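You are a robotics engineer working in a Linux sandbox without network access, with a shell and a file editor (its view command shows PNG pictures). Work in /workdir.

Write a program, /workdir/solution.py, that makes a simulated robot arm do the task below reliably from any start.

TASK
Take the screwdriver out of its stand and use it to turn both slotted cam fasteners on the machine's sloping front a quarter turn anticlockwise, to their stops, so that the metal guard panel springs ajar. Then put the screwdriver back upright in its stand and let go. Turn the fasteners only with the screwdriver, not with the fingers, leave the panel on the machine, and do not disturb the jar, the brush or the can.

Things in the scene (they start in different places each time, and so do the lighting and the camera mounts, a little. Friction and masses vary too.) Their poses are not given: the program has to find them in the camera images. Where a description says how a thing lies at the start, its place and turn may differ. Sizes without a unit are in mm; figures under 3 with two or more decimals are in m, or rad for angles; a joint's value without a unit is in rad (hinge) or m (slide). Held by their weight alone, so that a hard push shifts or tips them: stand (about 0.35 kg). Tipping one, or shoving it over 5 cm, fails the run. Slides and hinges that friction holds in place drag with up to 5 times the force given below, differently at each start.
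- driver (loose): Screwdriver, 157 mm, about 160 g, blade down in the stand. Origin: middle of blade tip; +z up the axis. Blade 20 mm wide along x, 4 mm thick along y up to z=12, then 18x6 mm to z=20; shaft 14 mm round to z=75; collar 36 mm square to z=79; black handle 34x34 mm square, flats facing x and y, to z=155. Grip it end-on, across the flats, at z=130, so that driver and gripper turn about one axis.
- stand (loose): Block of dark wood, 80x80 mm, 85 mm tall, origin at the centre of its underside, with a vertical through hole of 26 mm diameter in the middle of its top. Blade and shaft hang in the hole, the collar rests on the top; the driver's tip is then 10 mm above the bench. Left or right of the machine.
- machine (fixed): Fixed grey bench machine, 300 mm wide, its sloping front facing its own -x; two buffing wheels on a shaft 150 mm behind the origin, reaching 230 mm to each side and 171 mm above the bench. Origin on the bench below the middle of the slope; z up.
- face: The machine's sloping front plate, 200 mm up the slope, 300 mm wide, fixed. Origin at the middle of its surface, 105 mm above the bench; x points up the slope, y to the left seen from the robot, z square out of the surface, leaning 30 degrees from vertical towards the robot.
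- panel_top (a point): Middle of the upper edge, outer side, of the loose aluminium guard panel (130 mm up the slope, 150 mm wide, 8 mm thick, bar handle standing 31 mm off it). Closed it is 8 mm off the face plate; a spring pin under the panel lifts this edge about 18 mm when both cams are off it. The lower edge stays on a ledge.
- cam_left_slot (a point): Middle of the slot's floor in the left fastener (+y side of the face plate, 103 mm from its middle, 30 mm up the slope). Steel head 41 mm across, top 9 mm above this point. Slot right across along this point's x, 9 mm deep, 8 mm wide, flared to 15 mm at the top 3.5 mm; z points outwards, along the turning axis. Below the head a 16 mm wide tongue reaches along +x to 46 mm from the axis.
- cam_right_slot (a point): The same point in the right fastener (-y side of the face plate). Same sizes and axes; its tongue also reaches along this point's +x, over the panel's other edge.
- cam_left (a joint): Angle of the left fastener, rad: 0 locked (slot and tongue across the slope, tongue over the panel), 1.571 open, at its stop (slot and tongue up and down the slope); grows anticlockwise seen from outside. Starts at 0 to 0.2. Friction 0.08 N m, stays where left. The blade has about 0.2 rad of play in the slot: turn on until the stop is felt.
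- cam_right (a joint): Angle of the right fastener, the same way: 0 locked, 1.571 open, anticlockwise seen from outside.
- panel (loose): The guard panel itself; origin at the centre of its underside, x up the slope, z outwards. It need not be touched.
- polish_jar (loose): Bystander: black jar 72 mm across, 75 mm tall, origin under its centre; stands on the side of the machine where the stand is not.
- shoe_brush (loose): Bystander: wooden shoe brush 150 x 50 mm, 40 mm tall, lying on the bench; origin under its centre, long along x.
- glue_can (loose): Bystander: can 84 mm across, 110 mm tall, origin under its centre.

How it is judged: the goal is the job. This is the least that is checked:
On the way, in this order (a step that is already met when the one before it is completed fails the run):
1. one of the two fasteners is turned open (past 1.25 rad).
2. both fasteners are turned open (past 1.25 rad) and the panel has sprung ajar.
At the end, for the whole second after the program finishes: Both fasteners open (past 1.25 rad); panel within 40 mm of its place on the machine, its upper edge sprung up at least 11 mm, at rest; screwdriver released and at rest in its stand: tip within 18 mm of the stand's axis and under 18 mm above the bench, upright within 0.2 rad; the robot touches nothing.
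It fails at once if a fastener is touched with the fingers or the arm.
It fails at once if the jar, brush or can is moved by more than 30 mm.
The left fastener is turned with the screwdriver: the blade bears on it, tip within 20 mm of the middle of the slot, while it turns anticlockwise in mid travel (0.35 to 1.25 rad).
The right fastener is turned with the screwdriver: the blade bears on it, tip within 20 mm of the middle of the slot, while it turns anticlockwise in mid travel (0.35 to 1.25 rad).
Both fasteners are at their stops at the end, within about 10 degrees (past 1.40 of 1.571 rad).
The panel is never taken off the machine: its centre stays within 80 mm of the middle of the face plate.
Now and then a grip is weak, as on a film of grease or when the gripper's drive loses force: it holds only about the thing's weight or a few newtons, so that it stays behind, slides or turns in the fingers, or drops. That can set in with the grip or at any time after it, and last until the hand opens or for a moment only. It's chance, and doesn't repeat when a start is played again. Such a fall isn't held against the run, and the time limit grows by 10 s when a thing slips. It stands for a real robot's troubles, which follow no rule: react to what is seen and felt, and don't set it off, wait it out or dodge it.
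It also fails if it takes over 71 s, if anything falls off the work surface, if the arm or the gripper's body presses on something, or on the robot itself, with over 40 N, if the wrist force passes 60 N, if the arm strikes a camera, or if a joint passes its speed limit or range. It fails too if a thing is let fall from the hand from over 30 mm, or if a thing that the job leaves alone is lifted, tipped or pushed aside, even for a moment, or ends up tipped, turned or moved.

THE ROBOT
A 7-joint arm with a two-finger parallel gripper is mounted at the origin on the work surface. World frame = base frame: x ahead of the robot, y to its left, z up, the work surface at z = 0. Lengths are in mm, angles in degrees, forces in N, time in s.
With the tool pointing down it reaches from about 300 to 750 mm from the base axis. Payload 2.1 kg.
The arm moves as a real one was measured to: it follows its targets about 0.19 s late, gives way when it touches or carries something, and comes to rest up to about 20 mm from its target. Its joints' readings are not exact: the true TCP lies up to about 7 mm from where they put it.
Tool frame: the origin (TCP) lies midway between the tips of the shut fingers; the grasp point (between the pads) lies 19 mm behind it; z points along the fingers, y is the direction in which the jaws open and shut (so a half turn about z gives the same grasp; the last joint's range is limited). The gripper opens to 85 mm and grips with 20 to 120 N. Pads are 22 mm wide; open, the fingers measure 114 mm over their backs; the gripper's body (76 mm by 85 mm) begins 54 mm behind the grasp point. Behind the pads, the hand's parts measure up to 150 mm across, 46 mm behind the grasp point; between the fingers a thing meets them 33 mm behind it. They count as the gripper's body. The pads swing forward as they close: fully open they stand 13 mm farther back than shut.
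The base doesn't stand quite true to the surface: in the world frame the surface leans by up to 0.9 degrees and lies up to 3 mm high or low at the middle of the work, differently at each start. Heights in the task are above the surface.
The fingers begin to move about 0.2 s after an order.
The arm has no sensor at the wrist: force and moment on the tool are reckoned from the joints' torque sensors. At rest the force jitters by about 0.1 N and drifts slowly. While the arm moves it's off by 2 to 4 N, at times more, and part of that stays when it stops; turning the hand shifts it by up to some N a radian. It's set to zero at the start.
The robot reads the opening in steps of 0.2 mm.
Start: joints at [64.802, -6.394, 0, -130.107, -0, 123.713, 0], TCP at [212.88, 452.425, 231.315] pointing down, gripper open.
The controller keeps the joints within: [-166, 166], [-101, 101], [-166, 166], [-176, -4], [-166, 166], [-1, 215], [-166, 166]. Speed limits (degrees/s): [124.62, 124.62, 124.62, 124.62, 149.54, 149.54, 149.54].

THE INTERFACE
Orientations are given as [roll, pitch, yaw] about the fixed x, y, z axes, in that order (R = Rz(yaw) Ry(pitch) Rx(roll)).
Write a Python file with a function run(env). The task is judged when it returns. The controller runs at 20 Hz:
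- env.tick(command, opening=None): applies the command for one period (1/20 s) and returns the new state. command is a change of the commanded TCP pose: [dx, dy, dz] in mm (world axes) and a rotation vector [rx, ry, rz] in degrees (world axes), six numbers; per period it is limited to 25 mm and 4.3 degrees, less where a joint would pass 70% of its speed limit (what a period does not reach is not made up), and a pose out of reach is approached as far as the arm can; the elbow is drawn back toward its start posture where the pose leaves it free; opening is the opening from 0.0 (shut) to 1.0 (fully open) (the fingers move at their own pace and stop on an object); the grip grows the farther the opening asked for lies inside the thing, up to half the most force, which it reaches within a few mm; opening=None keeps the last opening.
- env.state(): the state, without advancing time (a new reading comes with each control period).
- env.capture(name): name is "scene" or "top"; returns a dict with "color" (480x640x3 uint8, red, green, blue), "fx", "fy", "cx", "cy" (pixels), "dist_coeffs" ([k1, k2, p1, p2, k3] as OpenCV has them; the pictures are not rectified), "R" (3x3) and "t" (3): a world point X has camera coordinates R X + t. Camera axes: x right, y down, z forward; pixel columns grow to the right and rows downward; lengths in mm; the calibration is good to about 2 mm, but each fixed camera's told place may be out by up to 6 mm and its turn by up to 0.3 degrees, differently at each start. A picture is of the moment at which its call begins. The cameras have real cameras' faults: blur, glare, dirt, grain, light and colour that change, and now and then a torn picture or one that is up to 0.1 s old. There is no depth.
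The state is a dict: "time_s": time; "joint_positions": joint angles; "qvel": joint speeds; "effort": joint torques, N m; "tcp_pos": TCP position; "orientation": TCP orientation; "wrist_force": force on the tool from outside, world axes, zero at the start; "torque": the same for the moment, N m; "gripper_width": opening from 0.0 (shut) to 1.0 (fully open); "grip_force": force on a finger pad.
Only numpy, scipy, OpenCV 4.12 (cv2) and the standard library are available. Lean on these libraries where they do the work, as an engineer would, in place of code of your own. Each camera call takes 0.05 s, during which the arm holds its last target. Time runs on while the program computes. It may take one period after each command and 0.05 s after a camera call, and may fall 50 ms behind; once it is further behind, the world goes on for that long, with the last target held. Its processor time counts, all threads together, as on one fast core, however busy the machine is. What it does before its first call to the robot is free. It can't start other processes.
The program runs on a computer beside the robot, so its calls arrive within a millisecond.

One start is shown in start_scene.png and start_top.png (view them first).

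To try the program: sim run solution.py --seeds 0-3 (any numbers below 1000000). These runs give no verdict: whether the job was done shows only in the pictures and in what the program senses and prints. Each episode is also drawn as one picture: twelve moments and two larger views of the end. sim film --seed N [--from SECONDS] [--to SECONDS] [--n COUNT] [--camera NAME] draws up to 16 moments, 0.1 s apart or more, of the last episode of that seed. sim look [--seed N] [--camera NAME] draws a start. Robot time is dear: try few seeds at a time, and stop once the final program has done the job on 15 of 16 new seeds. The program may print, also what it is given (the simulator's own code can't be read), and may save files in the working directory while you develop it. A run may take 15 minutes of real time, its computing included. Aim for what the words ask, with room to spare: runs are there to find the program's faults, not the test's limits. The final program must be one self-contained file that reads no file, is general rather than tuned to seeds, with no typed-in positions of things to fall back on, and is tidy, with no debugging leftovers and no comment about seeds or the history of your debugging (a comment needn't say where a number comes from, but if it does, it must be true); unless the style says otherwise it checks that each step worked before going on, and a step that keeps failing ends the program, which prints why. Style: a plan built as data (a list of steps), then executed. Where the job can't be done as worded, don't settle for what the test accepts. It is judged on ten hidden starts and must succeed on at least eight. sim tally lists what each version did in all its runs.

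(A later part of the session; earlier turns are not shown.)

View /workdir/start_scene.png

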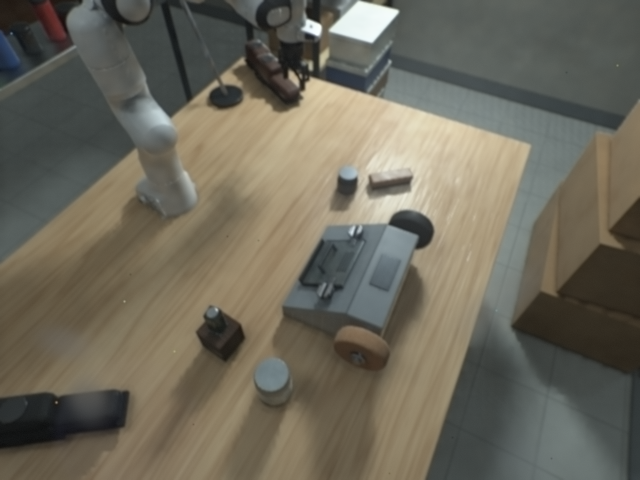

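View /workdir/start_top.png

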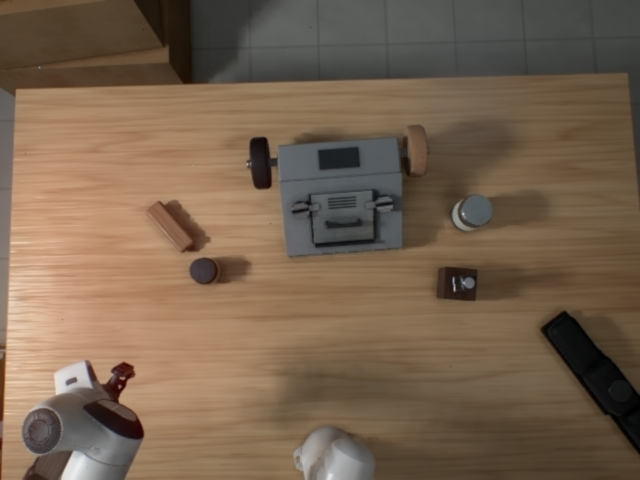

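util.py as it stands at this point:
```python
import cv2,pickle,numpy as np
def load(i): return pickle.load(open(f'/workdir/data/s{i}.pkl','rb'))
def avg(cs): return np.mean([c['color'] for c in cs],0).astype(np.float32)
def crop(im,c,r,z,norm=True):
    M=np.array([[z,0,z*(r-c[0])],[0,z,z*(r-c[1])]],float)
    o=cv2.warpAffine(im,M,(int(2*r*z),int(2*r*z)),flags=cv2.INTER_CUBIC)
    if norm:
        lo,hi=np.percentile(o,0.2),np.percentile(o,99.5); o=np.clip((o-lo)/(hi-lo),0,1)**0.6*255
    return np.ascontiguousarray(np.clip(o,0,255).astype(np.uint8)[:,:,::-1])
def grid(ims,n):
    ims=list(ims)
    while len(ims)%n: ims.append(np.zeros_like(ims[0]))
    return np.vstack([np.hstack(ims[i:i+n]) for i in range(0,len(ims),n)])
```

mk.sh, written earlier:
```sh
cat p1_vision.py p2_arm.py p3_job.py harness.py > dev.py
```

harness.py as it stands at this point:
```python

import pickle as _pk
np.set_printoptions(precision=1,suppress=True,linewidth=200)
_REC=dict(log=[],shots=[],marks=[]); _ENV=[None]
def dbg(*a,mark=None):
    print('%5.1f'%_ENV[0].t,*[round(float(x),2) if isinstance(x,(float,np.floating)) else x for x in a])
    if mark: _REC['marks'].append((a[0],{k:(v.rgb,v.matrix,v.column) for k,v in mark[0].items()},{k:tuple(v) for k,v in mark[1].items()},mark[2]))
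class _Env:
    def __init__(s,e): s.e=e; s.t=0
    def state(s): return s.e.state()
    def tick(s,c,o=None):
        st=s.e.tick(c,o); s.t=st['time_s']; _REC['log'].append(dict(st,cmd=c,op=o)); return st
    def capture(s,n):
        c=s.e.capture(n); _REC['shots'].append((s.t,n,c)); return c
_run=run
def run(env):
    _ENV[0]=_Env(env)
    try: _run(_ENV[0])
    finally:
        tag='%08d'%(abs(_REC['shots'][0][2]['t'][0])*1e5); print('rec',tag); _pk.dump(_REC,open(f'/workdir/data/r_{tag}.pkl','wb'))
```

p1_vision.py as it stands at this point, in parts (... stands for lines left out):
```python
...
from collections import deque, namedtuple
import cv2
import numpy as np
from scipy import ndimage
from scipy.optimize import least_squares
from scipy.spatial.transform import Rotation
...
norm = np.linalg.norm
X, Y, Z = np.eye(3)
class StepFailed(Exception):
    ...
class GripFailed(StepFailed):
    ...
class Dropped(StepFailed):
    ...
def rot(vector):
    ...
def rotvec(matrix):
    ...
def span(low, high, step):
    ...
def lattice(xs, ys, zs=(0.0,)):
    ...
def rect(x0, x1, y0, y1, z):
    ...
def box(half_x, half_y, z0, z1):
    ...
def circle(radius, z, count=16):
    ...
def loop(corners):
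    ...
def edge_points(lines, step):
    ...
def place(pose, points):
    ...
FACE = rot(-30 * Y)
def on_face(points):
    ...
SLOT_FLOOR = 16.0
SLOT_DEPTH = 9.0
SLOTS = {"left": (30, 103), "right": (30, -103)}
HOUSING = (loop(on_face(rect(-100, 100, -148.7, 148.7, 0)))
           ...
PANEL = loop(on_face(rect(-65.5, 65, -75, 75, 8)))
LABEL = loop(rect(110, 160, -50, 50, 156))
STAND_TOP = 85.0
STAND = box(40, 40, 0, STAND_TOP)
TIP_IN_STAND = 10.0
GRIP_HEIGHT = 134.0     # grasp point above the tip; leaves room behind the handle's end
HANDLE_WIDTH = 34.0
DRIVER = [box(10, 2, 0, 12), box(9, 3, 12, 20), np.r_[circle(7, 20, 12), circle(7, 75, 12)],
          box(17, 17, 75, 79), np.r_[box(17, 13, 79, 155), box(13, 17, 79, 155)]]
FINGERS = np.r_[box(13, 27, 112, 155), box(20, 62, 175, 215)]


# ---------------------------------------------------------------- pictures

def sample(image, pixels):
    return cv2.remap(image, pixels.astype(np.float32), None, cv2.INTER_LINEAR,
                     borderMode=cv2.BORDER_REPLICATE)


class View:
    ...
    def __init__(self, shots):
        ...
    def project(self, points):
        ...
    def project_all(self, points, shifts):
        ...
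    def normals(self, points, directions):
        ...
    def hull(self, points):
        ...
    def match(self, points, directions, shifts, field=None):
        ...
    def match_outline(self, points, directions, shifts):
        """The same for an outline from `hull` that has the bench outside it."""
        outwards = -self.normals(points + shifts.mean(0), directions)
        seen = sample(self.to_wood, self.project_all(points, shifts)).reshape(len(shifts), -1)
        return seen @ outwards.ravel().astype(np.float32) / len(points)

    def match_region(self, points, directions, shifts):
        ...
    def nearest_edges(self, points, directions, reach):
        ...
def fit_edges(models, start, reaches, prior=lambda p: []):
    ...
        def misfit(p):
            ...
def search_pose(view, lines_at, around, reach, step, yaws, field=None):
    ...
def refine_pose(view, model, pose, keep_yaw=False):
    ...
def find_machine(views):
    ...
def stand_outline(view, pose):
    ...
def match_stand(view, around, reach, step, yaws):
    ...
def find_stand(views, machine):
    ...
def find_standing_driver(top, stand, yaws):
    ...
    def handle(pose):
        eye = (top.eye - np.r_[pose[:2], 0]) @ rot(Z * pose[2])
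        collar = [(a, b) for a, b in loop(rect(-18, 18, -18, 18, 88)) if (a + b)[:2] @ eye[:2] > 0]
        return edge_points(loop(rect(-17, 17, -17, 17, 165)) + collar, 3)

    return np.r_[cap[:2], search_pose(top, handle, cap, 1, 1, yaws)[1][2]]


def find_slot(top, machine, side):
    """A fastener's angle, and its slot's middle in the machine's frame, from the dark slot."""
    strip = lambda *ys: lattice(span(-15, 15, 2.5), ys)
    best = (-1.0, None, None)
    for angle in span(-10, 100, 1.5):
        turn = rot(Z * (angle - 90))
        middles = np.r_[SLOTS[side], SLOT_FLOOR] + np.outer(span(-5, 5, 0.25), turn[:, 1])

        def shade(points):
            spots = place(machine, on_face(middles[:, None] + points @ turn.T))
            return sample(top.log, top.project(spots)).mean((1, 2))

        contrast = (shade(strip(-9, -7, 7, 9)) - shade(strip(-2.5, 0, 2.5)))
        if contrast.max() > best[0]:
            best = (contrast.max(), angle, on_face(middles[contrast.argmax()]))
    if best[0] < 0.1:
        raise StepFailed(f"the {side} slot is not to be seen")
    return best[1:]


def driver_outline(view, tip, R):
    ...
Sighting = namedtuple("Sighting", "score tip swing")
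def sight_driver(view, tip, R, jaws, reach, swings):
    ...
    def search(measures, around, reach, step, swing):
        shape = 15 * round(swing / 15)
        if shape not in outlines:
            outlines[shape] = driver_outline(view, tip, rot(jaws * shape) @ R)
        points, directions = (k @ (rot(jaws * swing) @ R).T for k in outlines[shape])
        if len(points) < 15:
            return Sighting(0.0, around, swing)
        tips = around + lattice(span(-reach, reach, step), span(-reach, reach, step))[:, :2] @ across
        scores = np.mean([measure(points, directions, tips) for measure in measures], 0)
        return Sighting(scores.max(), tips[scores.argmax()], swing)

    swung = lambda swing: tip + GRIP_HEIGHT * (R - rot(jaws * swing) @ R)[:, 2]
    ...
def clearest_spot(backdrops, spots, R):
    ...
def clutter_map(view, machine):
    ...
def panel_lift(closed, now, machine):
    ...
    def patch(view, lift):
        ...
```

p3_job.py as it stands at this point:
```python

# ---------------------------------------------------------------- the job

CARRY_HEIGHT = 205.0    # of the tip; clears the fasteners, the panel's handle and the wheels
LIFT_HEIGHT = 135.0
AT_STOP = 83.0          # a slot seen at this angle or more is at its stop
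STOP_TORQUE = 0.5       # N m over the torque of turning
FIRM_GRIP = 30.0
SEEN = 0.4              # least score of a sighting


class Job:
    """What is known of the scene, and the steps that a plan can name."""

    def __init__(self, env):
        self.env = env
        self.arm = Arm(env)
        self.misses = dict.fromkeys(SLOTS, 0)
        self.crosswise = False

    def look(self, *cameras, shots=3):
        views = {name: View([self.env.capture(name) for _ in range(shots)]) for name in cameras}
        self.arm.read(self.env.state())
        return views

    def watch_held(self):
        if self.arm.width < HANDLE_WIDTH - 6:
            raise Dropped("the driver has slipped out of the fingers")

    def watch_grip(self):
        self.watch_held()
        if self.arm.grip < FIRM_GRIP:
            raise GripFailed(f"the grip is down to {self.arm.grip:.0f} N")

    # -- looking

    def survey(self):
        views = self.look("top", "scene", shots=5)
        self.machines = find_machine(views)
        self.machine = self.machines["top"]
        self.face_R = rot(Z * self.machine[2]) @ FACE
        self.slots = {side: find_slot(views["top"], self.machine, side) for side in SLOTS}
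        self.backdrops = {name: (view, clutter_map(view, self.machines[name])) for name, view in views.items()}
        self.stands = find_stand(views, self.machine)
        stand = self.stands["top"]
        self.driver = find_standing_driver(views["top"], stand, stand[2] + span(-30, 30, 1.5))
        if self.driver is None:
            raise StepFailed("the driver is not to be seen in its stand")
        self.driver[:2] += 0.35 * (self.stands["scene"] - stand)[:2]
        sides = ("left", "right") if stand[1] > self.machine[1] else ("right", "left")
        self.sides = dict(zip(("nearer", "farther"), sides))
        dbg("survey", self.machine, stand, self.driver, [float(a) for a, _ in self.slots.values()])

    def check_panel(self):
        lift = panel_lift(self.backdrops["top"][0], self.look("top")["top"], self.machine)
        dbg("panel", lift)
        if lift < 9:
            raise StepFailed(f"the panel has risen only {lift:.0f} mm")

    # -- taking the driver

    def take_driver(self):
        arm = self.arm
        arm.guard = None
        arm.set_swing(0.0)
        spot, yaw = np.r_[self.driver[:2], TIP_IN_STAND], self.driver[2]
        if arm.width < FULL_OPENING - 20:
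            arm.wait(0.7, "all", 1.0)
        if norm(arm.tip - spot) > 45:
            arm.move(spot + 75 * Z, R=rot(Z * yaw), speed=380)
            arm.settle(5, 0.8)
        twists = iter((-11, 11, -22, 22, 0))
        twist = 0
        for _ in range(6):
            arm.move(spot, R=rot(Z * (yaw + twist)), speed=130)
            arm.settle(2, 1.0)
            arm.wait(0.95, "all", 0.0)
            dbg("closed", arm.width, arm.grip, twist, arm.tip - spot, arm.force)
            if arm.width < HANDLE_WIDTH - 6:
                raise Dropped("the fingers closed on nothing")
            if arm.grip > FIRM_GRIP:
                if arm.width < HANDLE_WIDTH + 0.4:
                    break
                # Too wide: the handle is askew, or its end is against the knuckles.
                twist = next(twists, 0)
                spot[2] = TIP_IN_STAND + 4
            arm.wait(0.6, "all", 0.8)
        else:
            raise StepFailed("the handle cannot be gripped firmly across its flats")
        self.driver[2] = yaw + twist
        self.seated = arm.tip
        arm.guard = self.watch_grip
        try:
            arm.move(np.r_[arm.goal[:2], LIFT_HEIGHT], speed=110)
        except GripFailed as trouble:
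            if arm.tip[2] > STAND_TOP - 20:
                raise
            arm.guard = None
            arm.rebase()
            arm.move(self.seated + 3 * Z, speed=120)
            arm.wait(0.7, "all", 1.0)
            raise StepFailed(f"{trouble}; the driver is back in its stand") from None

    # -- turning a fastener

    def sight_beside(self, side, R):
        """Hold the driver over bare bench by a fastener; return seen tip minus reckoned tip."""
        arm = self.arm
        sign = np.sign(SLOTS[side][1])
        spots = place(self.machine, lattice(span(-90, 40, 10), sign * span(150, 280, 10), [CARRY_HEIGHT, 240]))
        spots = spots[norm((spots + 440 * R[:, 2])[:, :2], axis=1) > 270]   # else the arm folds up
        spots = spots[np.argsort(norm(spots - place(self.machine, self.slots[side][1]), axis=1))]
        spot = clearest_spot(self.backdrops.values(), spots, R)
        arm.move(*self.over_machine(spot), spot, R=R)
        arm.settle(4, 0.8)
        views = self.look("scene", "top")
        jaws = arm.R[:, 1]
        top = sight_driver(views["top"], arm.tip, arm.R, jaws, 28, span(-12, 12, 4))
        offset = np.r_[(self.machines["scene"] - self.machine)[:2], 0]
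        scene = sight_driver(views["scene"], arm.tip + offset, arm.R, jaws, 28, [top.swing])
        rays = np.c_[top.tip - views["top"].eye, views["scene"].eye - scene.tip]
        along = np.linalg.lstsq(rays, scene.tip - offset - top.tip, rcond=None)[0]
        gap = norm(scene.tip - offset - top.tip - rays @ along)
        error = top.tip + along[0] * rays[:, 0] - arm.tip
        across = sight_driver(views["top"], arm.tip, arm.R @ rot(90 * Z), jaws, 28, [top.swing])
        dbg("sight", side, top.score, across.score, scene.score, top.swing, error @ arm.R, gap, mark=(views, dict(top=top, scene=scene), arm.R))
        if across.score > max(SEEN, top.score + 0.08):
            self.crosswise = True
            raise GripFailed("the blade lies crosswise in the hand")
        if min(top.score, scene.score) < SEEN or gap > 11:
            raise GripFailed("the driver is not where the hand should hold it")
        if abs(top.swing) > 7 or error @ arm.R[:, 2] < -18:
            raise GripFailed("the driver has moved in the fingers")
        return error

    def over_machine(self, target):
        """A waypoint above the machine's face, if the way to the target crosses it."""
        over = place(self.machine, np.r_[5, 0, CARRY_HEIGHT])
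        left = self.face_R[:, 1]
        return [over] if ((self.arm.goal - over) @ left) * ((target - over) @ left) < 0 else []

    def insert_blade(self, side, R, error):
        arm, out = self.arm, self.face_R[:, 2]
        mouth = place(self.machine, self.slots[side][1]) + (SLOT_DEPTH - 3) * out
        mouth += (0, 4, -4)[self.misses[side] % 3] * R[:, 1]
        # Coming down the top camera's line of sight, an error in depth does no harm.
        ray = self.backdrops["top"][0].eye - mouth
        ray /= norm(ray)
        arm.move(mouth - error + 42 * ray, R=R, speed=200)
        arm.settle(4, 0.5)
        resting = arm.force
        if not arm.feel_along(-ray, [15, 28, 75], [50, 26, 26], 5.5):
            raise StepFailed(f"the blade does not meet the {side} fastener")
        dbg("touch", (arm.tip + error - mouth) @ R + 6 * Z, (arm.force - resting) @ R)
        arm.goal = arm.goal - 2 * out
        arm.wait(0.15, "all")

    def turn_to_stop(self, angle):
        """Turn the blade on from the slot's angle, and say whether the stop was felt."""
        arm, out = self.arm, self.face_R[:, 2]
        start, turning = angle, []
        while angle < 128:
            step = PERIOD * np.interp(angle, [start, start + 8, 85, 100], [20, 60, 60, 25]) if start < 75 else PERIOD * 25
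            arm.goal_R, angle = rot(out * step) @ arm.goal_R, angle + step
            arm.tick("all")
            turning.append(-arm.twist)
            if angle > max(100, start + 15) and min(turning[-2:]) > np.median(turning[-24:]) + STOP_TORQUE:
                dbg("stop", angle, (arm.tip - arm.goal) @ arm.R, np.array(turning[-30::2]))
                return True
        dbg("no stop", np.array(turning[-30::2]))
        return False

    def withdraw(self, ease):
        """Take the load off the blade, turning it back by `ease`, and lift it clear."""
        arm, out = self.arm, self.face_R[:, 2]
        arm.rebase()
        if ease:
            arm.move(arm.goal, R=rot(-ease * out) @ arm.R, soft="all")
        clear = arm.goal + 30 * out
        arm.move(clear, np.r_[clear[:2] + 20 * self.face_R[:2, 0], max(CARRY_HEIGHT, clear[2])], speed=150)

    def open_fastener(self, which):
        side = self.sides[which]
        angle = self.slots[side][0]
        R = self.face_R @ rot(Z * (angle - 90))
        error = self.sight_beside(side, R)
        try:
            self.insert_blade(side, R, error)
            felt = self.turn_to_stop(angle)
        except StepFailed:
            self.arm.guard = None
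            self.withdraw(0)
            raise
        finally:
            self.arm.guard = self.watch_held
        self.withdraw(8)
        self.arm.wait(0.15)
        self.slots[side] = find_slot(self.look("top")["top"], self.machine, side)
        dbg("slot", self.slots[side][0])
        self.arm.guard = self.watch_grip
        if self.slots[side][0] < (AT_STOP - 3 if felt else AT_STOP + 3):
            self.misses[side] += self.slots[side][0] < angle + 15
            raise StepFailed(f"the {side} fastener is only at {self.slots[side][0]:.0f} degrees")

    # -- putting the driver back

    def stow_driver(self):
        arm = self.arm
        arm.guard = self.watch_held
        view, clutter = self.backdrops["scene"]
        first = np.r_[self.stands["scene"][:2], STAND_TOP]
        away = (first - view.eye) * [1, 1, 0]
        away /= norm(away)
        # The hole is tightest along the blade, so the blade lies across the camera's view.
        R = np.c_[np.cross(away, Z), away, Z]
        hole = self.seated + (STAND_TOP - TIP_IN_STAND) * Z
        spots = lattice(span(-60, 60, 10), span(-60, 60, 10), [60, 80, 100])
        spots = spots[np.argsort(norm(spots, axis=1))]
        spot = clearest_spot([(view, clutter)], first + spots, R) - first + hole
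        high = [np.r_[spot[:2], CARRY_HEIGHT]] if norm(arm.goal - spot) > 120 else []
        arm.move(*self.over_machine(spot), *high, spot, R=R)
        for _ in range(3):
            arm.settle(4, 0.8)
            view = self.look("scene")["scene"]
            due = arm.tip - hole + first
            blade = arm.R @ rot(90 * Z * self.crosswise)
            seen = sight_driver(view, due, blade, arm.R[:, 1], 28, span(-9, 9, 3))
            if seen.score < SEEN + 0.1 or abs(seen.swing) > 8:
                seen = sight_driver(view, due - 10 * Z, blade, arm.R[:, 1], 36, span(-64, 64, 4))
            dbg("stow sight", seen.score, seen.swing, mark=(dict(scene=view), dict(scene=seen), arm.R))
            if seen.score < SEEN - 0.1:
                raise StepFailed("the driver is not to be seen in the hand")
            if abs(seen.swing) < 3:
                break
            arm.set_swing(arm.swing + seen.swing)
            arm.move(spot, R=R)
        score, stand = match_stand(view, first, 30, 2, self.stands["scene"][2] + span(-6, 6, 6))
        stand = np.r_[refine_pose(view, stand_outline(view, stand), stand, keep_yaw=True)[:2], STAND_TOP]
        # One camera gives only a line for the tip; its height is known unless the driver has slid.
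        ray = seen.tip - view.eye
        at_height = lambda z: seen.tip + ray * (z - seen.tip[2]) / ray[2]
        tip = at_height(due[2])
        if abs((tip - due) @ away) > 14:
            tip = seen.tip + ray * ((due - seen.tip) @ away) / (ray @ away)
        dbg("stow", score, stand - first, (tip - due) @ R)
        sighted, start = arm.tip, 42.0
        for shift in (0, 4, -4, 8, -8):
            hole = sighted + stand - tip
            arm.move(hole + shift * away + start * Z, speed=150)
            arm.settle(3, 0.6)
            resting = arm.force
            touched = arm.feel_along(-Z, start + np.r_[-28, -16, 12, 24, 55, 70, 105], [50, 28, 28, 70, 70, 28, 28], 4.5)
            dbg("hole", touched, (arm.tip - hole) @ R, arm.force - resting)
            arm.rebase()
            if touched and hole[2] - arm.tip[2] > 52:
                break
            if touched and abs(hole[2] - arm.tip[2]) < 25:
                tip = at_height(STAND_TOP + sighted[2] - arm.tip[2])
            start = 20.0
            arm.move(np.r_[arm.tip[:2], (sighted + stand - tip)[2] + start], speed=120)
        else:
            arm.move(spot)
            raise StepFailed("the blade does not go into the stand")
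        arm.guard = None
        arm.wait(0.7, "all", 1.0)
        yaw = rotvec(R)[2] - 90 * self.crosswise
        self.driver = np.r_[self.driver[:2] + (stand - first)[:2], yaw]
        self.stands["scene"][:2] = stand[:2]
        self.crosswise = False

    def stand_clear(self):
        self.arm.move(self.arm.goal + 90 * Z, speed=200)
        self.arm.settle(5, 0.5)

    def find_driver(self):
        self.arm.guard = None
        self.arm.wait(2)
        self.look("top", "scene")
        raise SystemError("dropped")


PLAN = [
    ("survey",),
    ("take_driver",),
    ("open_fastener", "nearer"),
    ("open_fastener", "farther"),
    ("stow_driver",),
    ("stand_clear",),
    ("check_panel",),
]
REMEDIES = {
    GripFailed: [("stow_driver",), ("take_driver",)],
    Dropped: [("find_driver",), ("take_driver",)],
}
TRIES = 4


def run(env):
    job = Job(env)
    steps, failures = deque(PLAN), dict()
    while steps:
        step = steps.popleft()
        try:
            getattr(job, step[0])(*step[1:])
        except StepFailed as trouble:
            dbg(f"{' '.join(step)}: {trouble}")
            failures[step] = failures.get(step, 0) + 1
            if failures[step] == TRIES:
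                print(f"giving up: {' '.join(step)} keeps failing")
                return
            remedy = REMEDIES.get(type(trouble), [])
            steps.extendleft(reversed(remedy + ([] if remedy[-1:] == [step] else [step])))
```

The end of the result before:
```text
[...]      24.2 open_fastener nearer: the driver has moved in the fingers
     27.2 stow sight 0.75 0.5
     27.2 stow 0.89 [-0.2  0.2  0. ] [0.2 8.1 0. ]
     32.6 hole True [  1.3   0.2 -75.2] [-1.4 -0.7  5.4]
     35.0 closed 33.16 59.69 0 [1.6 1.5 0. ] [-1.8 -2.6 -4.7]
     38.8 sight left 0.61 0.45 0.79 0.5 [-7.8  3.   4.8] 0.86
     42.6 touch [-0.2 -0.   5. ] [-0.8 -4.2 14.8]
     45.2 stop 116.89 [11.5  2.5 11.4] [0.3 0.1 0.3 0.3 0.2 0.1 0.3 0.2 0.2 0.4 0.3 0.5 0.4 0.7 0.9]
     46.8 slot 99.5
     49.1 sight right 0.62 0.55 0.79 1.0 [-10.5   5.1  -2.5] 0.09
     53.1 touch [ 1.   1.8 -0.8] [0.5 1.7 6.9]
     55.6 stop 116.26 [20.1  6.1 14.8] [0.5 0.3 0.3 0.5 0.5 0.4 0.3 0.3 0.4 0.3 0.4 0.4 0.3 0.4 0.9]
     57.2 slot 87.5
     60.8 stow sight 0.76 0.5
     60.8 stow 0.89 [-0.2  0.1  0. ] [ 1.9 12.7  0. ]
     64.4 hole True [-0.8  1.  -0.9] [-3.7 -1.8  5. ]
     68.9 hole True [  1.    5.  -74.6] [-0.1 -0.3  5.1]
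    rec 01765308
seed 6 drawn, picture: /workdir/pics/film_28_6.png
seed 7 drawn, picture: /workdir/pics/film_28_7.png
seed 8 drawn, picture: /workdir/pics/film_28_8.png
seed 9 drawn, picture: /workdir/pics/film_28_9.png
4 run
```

```bash
cd /workdir; ls -la data/r_*; python3 - <<'E'
s=open('harness.py').read()
s=s.replace("_REC['marks'].append((a[0],{k:(v.rgb,","_REC['marks'].append((a[0],{k:(v.rgb.astype(np.uint8),")
s=s.replace("print('rec',tag); _pk.dump(_REC,open(f'/workdir/data/r_{tag}.pkl','wb'))","""print('rec',tag)
        sh=_REC.pop('shots'); _pk.dump(_REC,open(f'/workdir/data/r_{tag}.pkl','wb'))
        for i in range(0,len(sh),40): _pk.dump(sh[i:i+40],open(f'/workdir/data/i_{tag}_{i//40}.pkl','wb'))""")
open('harness.py','w').write(s)
E
cat >> util.py <<'E'
import glob,itertools
def looks(tag):
    fs=sorted(glob.glob(f'/workdir/data/i_{tag}_*.pkl'))
    R=pickle.load(open(f'/workdir/data/r_{tag}.pkl','rb'))
    sh=sum((pickle.load(open(f,'rb')) for f in fs),[]) if fs else R['shots']
    out=[]
    for t,g in itertools.groupby(sh,lambda s:s[0]):
        d={}
        for _,n,c in g: d.setdefault(n,[]).append(c)
        st=[l for l in R['log'] if l['time_s']<=t]
        out.append((t,d,st[-1] if st else None))
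    return out
E
cat > t10.py <<'E'
from util import *; from p1_vision import *
ims=[]
for tag in '00038152 01272902 02873736 00913293 01257073 00600986'.split():
    L=looks(tag); V={k:View(L[0][1][k]) for k in L[0][1]}; m=find_machine(V)['top']
    for t,d,st in L[1:]:
        if list(d)!=['top']: continue
        v=View(d['top']); cc=v.project(place(m,on_face([20,0,16]))); ims.append(crop(v.rgb,cc,64,3.5)[70:-100])
cv2.imwrite('z.png',grid(ims,4))
E
python3 t10.py
```

View /workdir/z.png

```text
-rw-r--r-- 1 agent agent 66055605 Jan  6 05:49 data/r_00038152.pkl
-rw-r--r-- 1 agent agent 67108864 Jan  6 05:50 data/r_00540285.pkl
-rw-r--r-- 1 agent agent 47513129 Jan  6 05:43 data/r_00600986.pkl
-rw-r--r-- 1 agent agent 47491241 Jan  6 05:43 data/r_00913293.pkl
-rw-r--r-- 1 agent agent 67108864 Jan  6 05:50 data/r_01145972.pkl
-rw-r--r-- 1 agent agent 47521033 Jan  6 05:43 data/r_01257073.pkl
-rw-r--r-- 1 agent agent 50239539 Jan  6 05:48 data/r_01272902.pkl
-rw-r--r-- 1 agent agent 67108864 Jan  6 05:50 data/r_01765308.pkl
-rw-r--r-- 1 agent agent 67108864 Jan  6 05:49 data/r_02041727.pkl
-rw-r--r-- 1 agent agent 50231635 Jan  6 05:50 data/r_02873736.pkl
```

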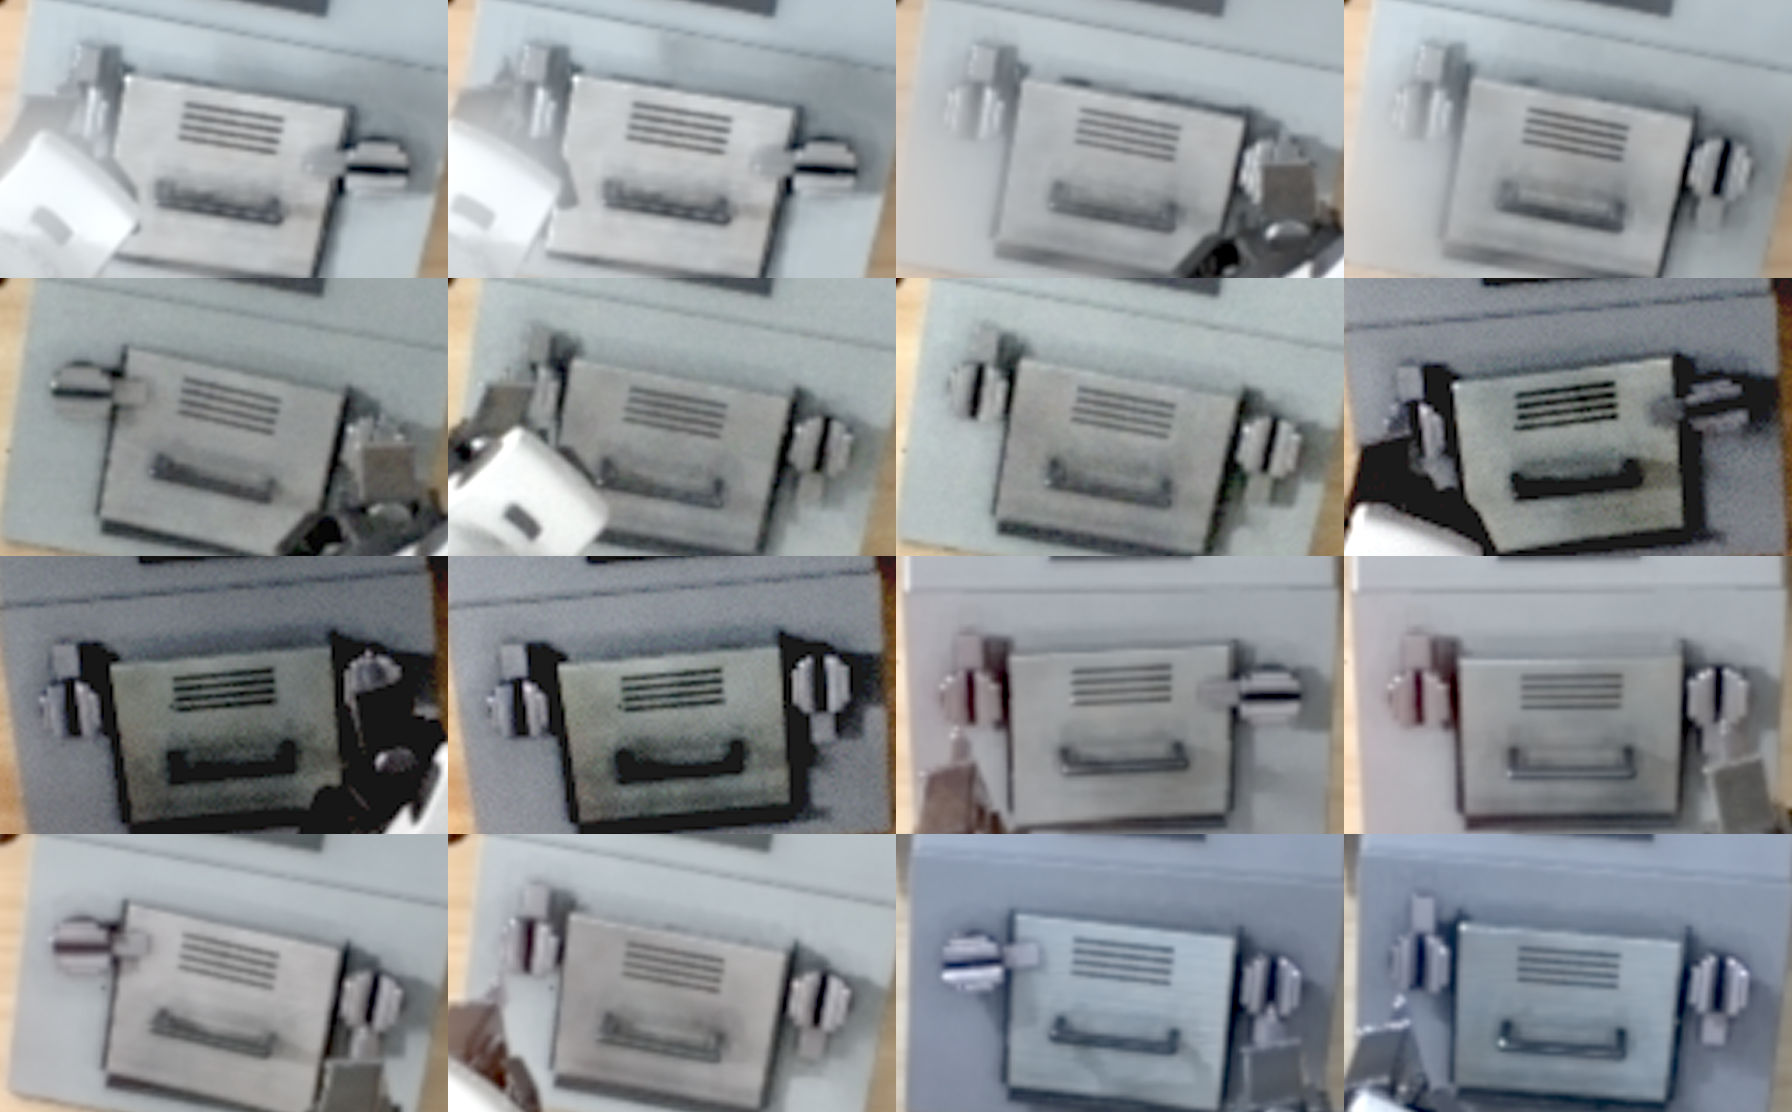

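```bash
cd /workdir; sim film --seed 6 --from 4.6 --to 7.0 --n 8 --camera scene; cat > t11.py <<'E'
from util import *; from p1_vision import *
np.set_printoptions(precision=1,suppress=True,linewidth=200)
ims=[]
for tag in '00038152 01272902 02873736 00913293 01257073 00600986'.split():
    L=looks(tag); V={k:View(L[0][1][k]) for k in L[0][1]}; m=find_machine(V)['top']; S=find_stand(V,m)
    for t,d,st in L[1:]:
        if list(d)!=['scene']: continue
        v=View(d['scene']); _,s=match_stand(v,S['scene'],20,2,[S['scene'][2]]); s=refine_pose(v,stand_outline(v,s),s,True)
        P,T=stand_outline(v,s); g=lattice(span(-8,8,.25),span(-8,8,.25)); s2=s+g[v.match_outline(place(s,P),T@rot(Z*s[2]).T,g).argmax()]
        ring=lambda r:sample(v.log,v.project_all(place(s,circle(r,85,24)),g)).mean((1,2)); s3=s+g[(ring(17)-ring(9)).argmax()]
        away=(np.r_[s[:2],0]-v.eye)*[1,1,0];away/=norm(away); R=np.c_[np.cross(away,Z),away,Z]
        print(tag,s,(s2-s)@R,(s3-s)@R)
        cc=v.project(np.r_[s[:2],70]); im=crop(v.rgb,cc,27,8)
        for Q in np.r_[place(s,P),place(s,circle(13,85))]: cv2.circle(im,tuple(((v.project(Q)-cc+27)*8).round().astype(int)),1,(0,255,0),-1)
        ims.append(im)
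cv2.imwrite('z.png',grid(ims,3))
E
python3 t11.py; ls -t pics | head -1
```

View /workdir/z.png

```text
picture: /workdir/pics/part_0_6.png
00038152 [501.7 357.9 -28.6] [-0.1 -0.2  0. ] [0.7 2.7 0. ]
01272902 [ 429.2 -263.8  -15.6] [-0.  -0.4  0. ] [3.  1.8 0. ]
02873736 [368.  345.9  -2.3] [-0.3 -1.6  0. ] [0.5 0.9 0. ]
00913293 [459.4 342.1  -2.5] [ 0.1 -0.3  0. ] [1.8 0.4 0. ]
01257073 [ 472.3 -314.2   -2.9] [-0.1 -0.7  0. ] [3.2 1.1 0. ]
00600986 [ 382.  -338.9  -17.4] [-0.1 -0.7  0. ] [ 3.2 -1.2  0. ]
part_0_6.png
```

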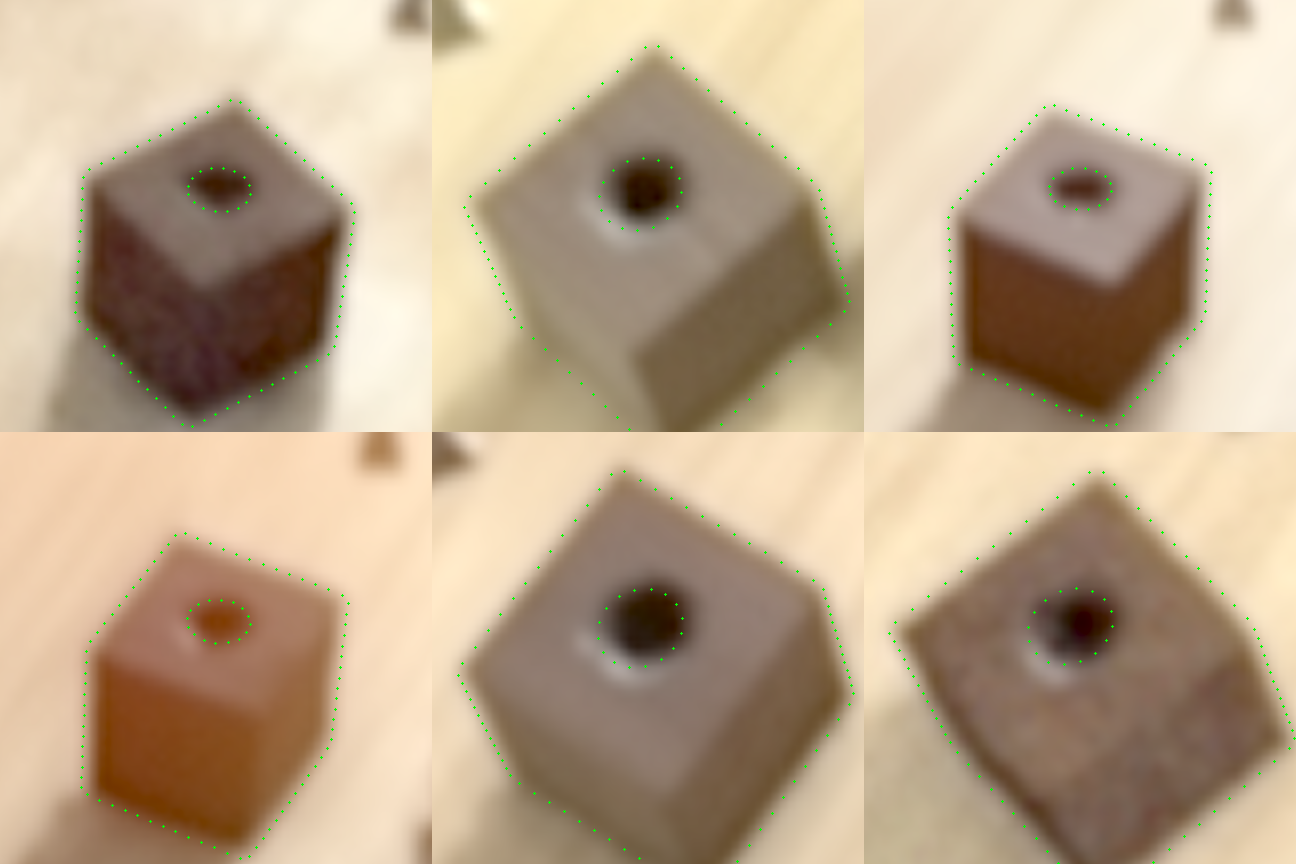

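View /workdir/pics/part_0_6.png

```bash
cd /workdir; python3 - <<'E'
s=open('p1_vision.py').read()
s=s.replace("shape = 15 * round(swing / 15)","shape = 30 * round(swing / 30)")
s=s.replace('''        seen = sample(self.to_wood, self.project_all(points, shifts)).reshape(len(shifts), -1)
''','''        pixels = self.project_all(points, shifts) - np.float32(BLEED * outwards)
        seen = sample(self.to_wood, pixels).reshape(len(shifts), -1)
''')
s=s.replace('''def sample(image''','''BLEED = 0.4             # pixels by which the bright bench eats into darker things


def sample(image''')
s=s.replace('''        scores = np.mean([measure(points, directions, tips) for measure in measures], 0)
        return Sighting(scores.max(), tips[scores.argmax()], swing)
''','''        scores = np.mean([measure(points, directions, tips) for measure in measures], 0)
        scores -= (norm(tips - around, axis=1) / 90) ** 2
        return Sighting(scores.max(), tips[scores.argmax()], swing)
''')
s=s.replace('''    if best[0] < 0.1:
        raise StepFailed(f"the {side} slot is not to be seen")
    return best[1:]
''','''    return Slot(*best)
''')
s=s.replace('''def find_slot(''','''Slot = namedtuple("Slot", "contrast angle middle")


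def find_slot(''')
open('p1_vision.py','w').write(s)

s=open('p3_job.py').read()
s=s.replace("self.slots[side][1]","self.slots[side].middle").replace("self.slots[side][0]","self.slots[side].angle").replace("[float(a) for a, _ in self.slots.values()]","np.array([(10*k.contrast,k.angle) for k in self.slots.values()]).ravel()")
s=s.replace('''        start, turning = angle, []
        while angle < 128:
''','''        start, turning = angle, []
        aim, entry = arm.goal, arm.tip
        while angle < 135:
''')
s=s.replace('''            arm.tick("all")
            turning''','''            # The blade need not lie on the hand's axis: yield to half of its sideways pull.
            pull = arm.tip - entry
            arm.goal = aim + 0.5 * (pull - out * (pull @ out))
            arm.tick("all")
            turning''')
s=s.replace('''        clear = arm.goal + 30 * out
        arm.move(clear, np.r_[clear[:2] + 20 * self.face_R[:2, 0], max(CARRY_HEIGHT, clear[2])], speed=150)
''','''        arm.move(arm.goal + 36 * out, speed=150)
        arm.move(np.r_[arm.goal[:2], CARRY_HEIGHT - 10], self.above_panel, R=self.face_R @ rot(-45 * Z))
''')
s=s.replace('''        over = place(self.machine, np.r_[5, 0, CARRY_HEIGHT])
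        left = self.face_R[:, 1]
        return [over] if ((self.arm.goal - over) @ left) * ((target - over) @ left) < 0 else []
''','''        over, left = self.above_panel, self.face_R[:, 1]
        return [over] if ((self.arm.goal - over) @ left) * ((target - over) @ left) < -100 else []
''')
s=s.replace('''        self.slots = {side: find''','''        self.above_panel = place(self.machine, np.r_[5, 0, CARRY_HEIGHT])
        self.slots = {side: find''')
a=s.index("        self.arm.wait(0.15)\n        self.slots[side] = find_slot");b=s.index("    # -- putting")
s=s[:a]+'''        self.arm.wait(0.15)
        slot = find_slot(self.look("top")["top"], self.machine, side)
        dbg("slot", slot.contrast, slot.angle)
        self.arm.guard = self.watch_grip
        clear = slot.contrast > 0.12
        if (felt and not clear) or slot.angle >= (AT_STOP - 4 if felt else AT_STOP + 2):
            return
        self.misses[side] += slot.angle < angle + 15
        self.slots[side] = slot
        raise StepFailed(f"the {side} fastener is only at {slot.angle:.0f} degrees")

'''+s[b:]
s=s.replace("if abs((tip - due) @ away) > 14:","if (tip - due) @ away < -14:")
open('p3_job.py','w').write(s)
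E
sh mk.sh; sim run dev.py --seeds 9-12
```

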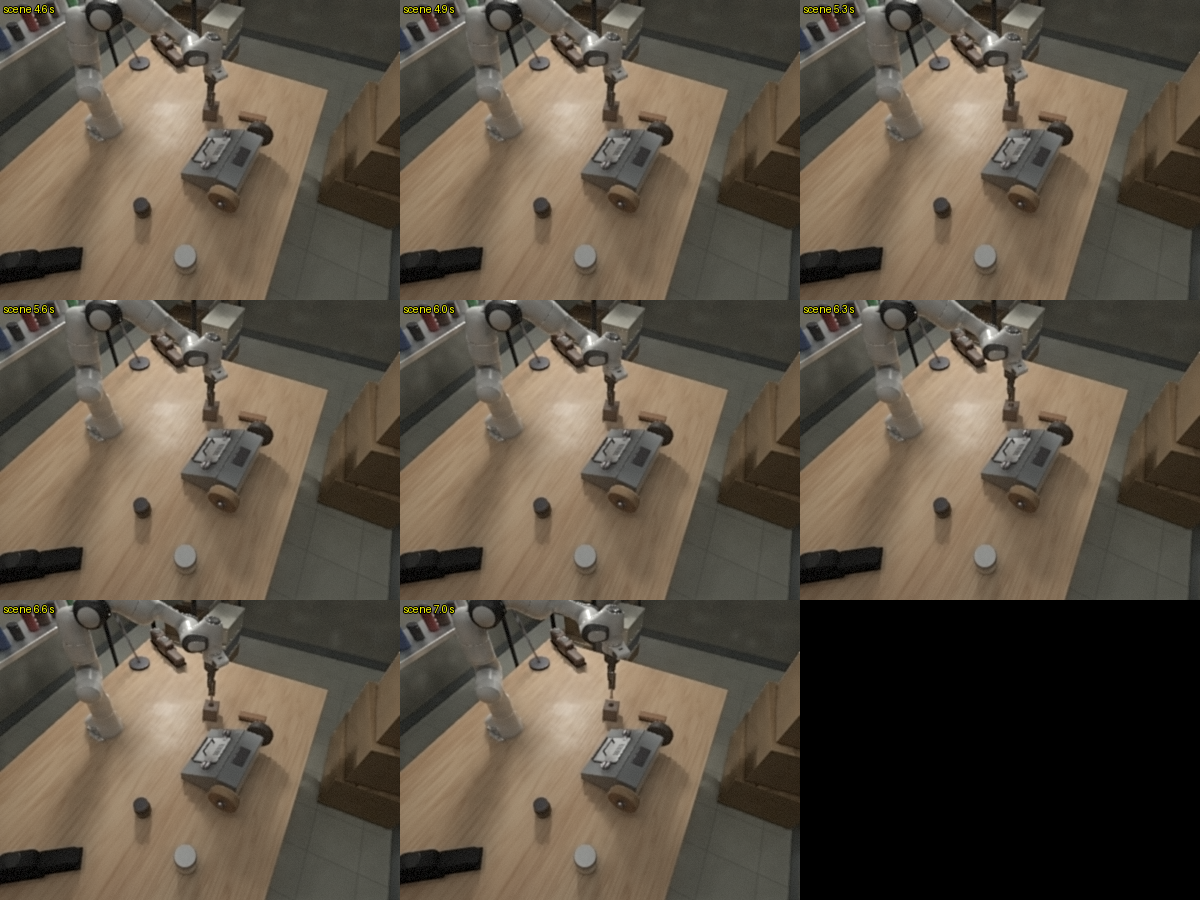

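```text
seed 9: ran (40.82 s, 0.37 s of it while the program computed)
  peaks (forces smoothed over 0.04 s; joint_speed as a share of its limit): {'wrist_N': 16.42, 'joint_speed': 0.59}
  printed:
      0.0 survey [573.1 -70.7   6.5] [464.6 293.8 -34.4] [461.3 297.3 -14.9] [ 7.5  6.5  7.8 11. ]
      5.8 closed 33.63 58.13 0 [-1.3  1.5  0.3] [-2.5 -2.9 -1.4]
      9.0 sight left 0.59 0.44 0.79 0.0 [0.4 2.2 4.1] 0.48
     13.0 touch [0.  1.2 5.1] [ 1.7 -0.8  7.9]
     15.7 stop 120.64 [ 4.4 -3.7 14.4] [0.3 0.3 0.3 0.3 0.2 0.2 0.3 0.4 0.4 0.4 0.5 0.5 0.4 0.6 0.9]
     18.4 slot 0.76 92.0
     20.1 sight right 0.62 0.54 0.81 -0.5 [-1.5  4.7 -2.8] 2.14
     23.6 touch [0.4 2.3 4.9] [0.8 2.3 5.2]
     26.3 stop 120.01 [ 8.1 -1.9  8.7] [0.4 0.3 0.2 0.2 0.4 0.3 0.2 0.4 0.3 0.4 0.3 0.2 0.3 0.4 0.9]
     28.9 slot 0.69 90.5
     32.1 stow sight 0.73 0.0
     32.1 stow 0.89 [ 1.  -0.4  0. ] [ 7.  10.8  0. ]
     37.3 hole True [  1.2   0.1 -74.9] [-1.5  2.1  6.5]
     39.4 panel 16.0
    rec 01765308
seed 10: ran (41.69 s, 0.34 s of it while the program computed)
  peaks (forces smoothed over 0.04 s; joint_speed as a share of its limit): {'wrist_N': 13.3, 'joint_speed': 0.62}
  printed:
      0.0 survey [578.7 -68.6  -8.3] [412.1 318.7  -5.8] [413.7 324.8   3.2] [7.6 9.5 7.9 5. ]
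      5.3 closed 33.16 60.57 0 [-0.7  0.5  0.3] [1.6 1.6 0.1]
      9.2 sight left 0.83 0.47 0.77 1.0 [-0.9 -3.7 11.6] 0.89
     12.9 touch [-0.1  2.3  4.5] [1.2 0.4 7.1]
     15.6 stop 121.89 [ 4.8 -5.3 14.7] [1.1 1.2 1.3 1.1 1.  1.  1.2 1.  1.3 1.3 1.  1.2 1.1 1.4 1.7]
     18.3 slot 0.89 89.0
     20.1 sight right 0.52 0.51 0.84 2.0 [-2.8 -1.3  9.6] 2.21
     24.2 touch [1.1 3.1 1.5] [-1.4  0.6  6.1]
     26.9 stop 118.76 [ 9.1 -3.1 11.9] [1.  1.  0.9 0.9 0.9 0.9 0.9 0.6 0.6 0.5 0.7 0.5 0.6 1.  1.3]
     29.5 slot 0.79 90.5
     32.9 stow sight 0.75 0.0
     32.9 stow 0.89 [0.3 3.4 0. ] [ 6.6 14.4  0. ]
     38.2 hole True [  1.1   0.1 -75.1] [-2.5  3.5  4.6]
     40.2 panel 16.0
    rec 01883921
seed 11: ran (47.49 s, 0.54 s of it while the program computed)
  peaks (forces smoothed over 0.04 s; joint_speed as a share of its limit): {'wrist_N': 20.62, 'joint_speed': 0.54}
  printed:
      0.0 survey [540.6 -42.  -10.5] [401.2 349.4   2.5] [404.9 350.1  -3.5] [4.4 8.  3.8 9.5]
      5.5 closed 34.79 57.94 0 [-1.3  1.2  0.4] [-0.1  0.7  1.7]
      7.9 closed 38.26 55.39 -11 [0.4 2.5 0.9] [-1.7  1.8 -1.4]
     10.4 closed 33.16 59.19 11 [-1.9 -0.6  0.9] [-2.6  1.1  1. ]
     14.3 sight left 0.52 0.34 0.7 -0.5 [ 10.4 -11.3   2. ] 3.23
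     18.1 touch [-1.  -0.3  2.2] [ 0.6 -2.4  7.8]
     20.9 stop 122.51 [ 0.2 -8.5 17.4] [0.8 0.8 0.7 0.8 0.7 0.7 0.7 0.6 0.6 0.6 0.6 0.7 0.7 1.  1.2]
     23.6 slot 0.44 92.0
     25.6 sight right 0.53 0.44 0.74 0.0 [ 6.7 -5.3 -1.4] 3.18
     30.0 touch [0.7 2.9 0.3] [-0.8  1.6  6.2]
     32.7 stop 120.64 [ 6.6 -7.6 14.4] [0.9 0.8 0.8 0.9 0.9 0.8 0.8 0.7 0.8 0.7 0.8 0.7 0.7 0.9 1.3]
     35.4 slot 0.41 90.5
     38.7 stow sight 0.72 0.0
     38.7 stow 0.88 [-0.1 -0.9  0. ] [-1.7  7.3  0. ]
     44.0 hole True [  1.3   0.5 -75.4] [-0.2 -2.5  5.7]
     46.0 panel 16.0
    rec 02139452
seed 12: stopped at 71.00 s: out of time (71.0 s, 0.6 s of it while the program computed)
  peaks (forces smoothed over 0.04 s; joint_speed as a share of its limit): {'wrist_N': 15.36, 'joint_speed': 0.6}
  printed:
      0.0 survey [518.6  81.9  -7.5] [440.5 358.5   5. ] [443.2 353.8 -17.5] [9.6 9.5 8.6 2. ]
      5.7 closed 35.95 54.63 0 [-2.3  1.7  0.4] [-1.4  2.9 -1.1]
      8.0 closed 40.58 55.82 -11 [1.9 0.8 1.2] [ 0.5  2.5 -0.4]
     10.5 closed 39.89 54.79 11 [-1.2 -0.7  1. ] [-1.4  1.3  0.7]
     13.3 closed 38.5 55.6 -22 [ 1.1 -0.3  0.2] [-0.5  3.   0.6]
     16.2 closed 43.6 61.22 22 [0.5 1.2 0.6] [-2.6  1.3  0.4]
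     18.9 closed 33.86 7.29 0 [ 0.2 -1.2 -0.4] [-1.9  0.8 -0.2]
     19.5 take_driver: the handle cannot be gripped firmly across its flats
     21.4 closed 33.16 60.44 0 [-0.5  0.2 -0.2] [-1.7  1.9  2. ]
     24.9 sight left 0.7 0.54 0.66 -0.5 [-3.7 -8.4 -1.7] 0.29
     28.7 touch [-1.3 -3.  -3.3] [ 0.1 -2.6 13.8]
     31.4 stop 119.39 [ 0.9 -3.8  9.1] [0.5 0.6 0.6 0.4 0.3 0.2 0.1 0.1 0.2 0.2 0.1 0.2 0.1 0.3 0.8]
     34.0 slot 0.78 89.0
     35.8 sight right 0.4 0.33 0.46 3.5 [ -6.2 -28.4   4.1] 14.42
     35.8 open_fastener farther: the driver is not where the hand should hold it
     39.8 stow sight 0.72 -0.5
     39.8 stow 0.74 [-1.6 -1.1  0. ] [-1.5  6.9  0. ]
     45.1 hole True [  0.7   1.1 -74.7] [ 0.2 -2.2  5.1]
     47.5 closed 33.16 59.74 0 [0.9 0.6 0.7] [-2.6  2.2 -1.4]
     52.0 sight right 0.43 0.33 0.45 4.5 [ -5.3 -28.7   1.9] 16.75
     52.0 open_fastener farther: the driver is not where the hand should hold it
     56.0 stow sight 0.73 0.0
     56.0 stow 0.74 [-0.3  0.1  0. ] [1.1 5.  0. ]
     61.3 hole True [  1.    1.3 -75.1] [-1.1 -2.1  5.3]
     63.5 closed 33.16 60.24 0 [0.9 0.2 1.1] [-1.2  1.1  0.9]
     68.0 sight right 0.39 0.34 0.43 5.0 [ -2.3 -27.6   4.3] 18.1
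     68.0 open_fastener farther: the driver is not where the hand should hold it
    rec 00269026
seed 9 drawn, picture: /workdir/pics/film_32_9.png
seed 10 drawn, picture: /workdir/pics/film_32_10.png
seed 11 drawn, picture: /workdir/pics/film_32_11.png
seed 12 drawn, picture: /workdir/pics/film_32_12.png
4 run
```

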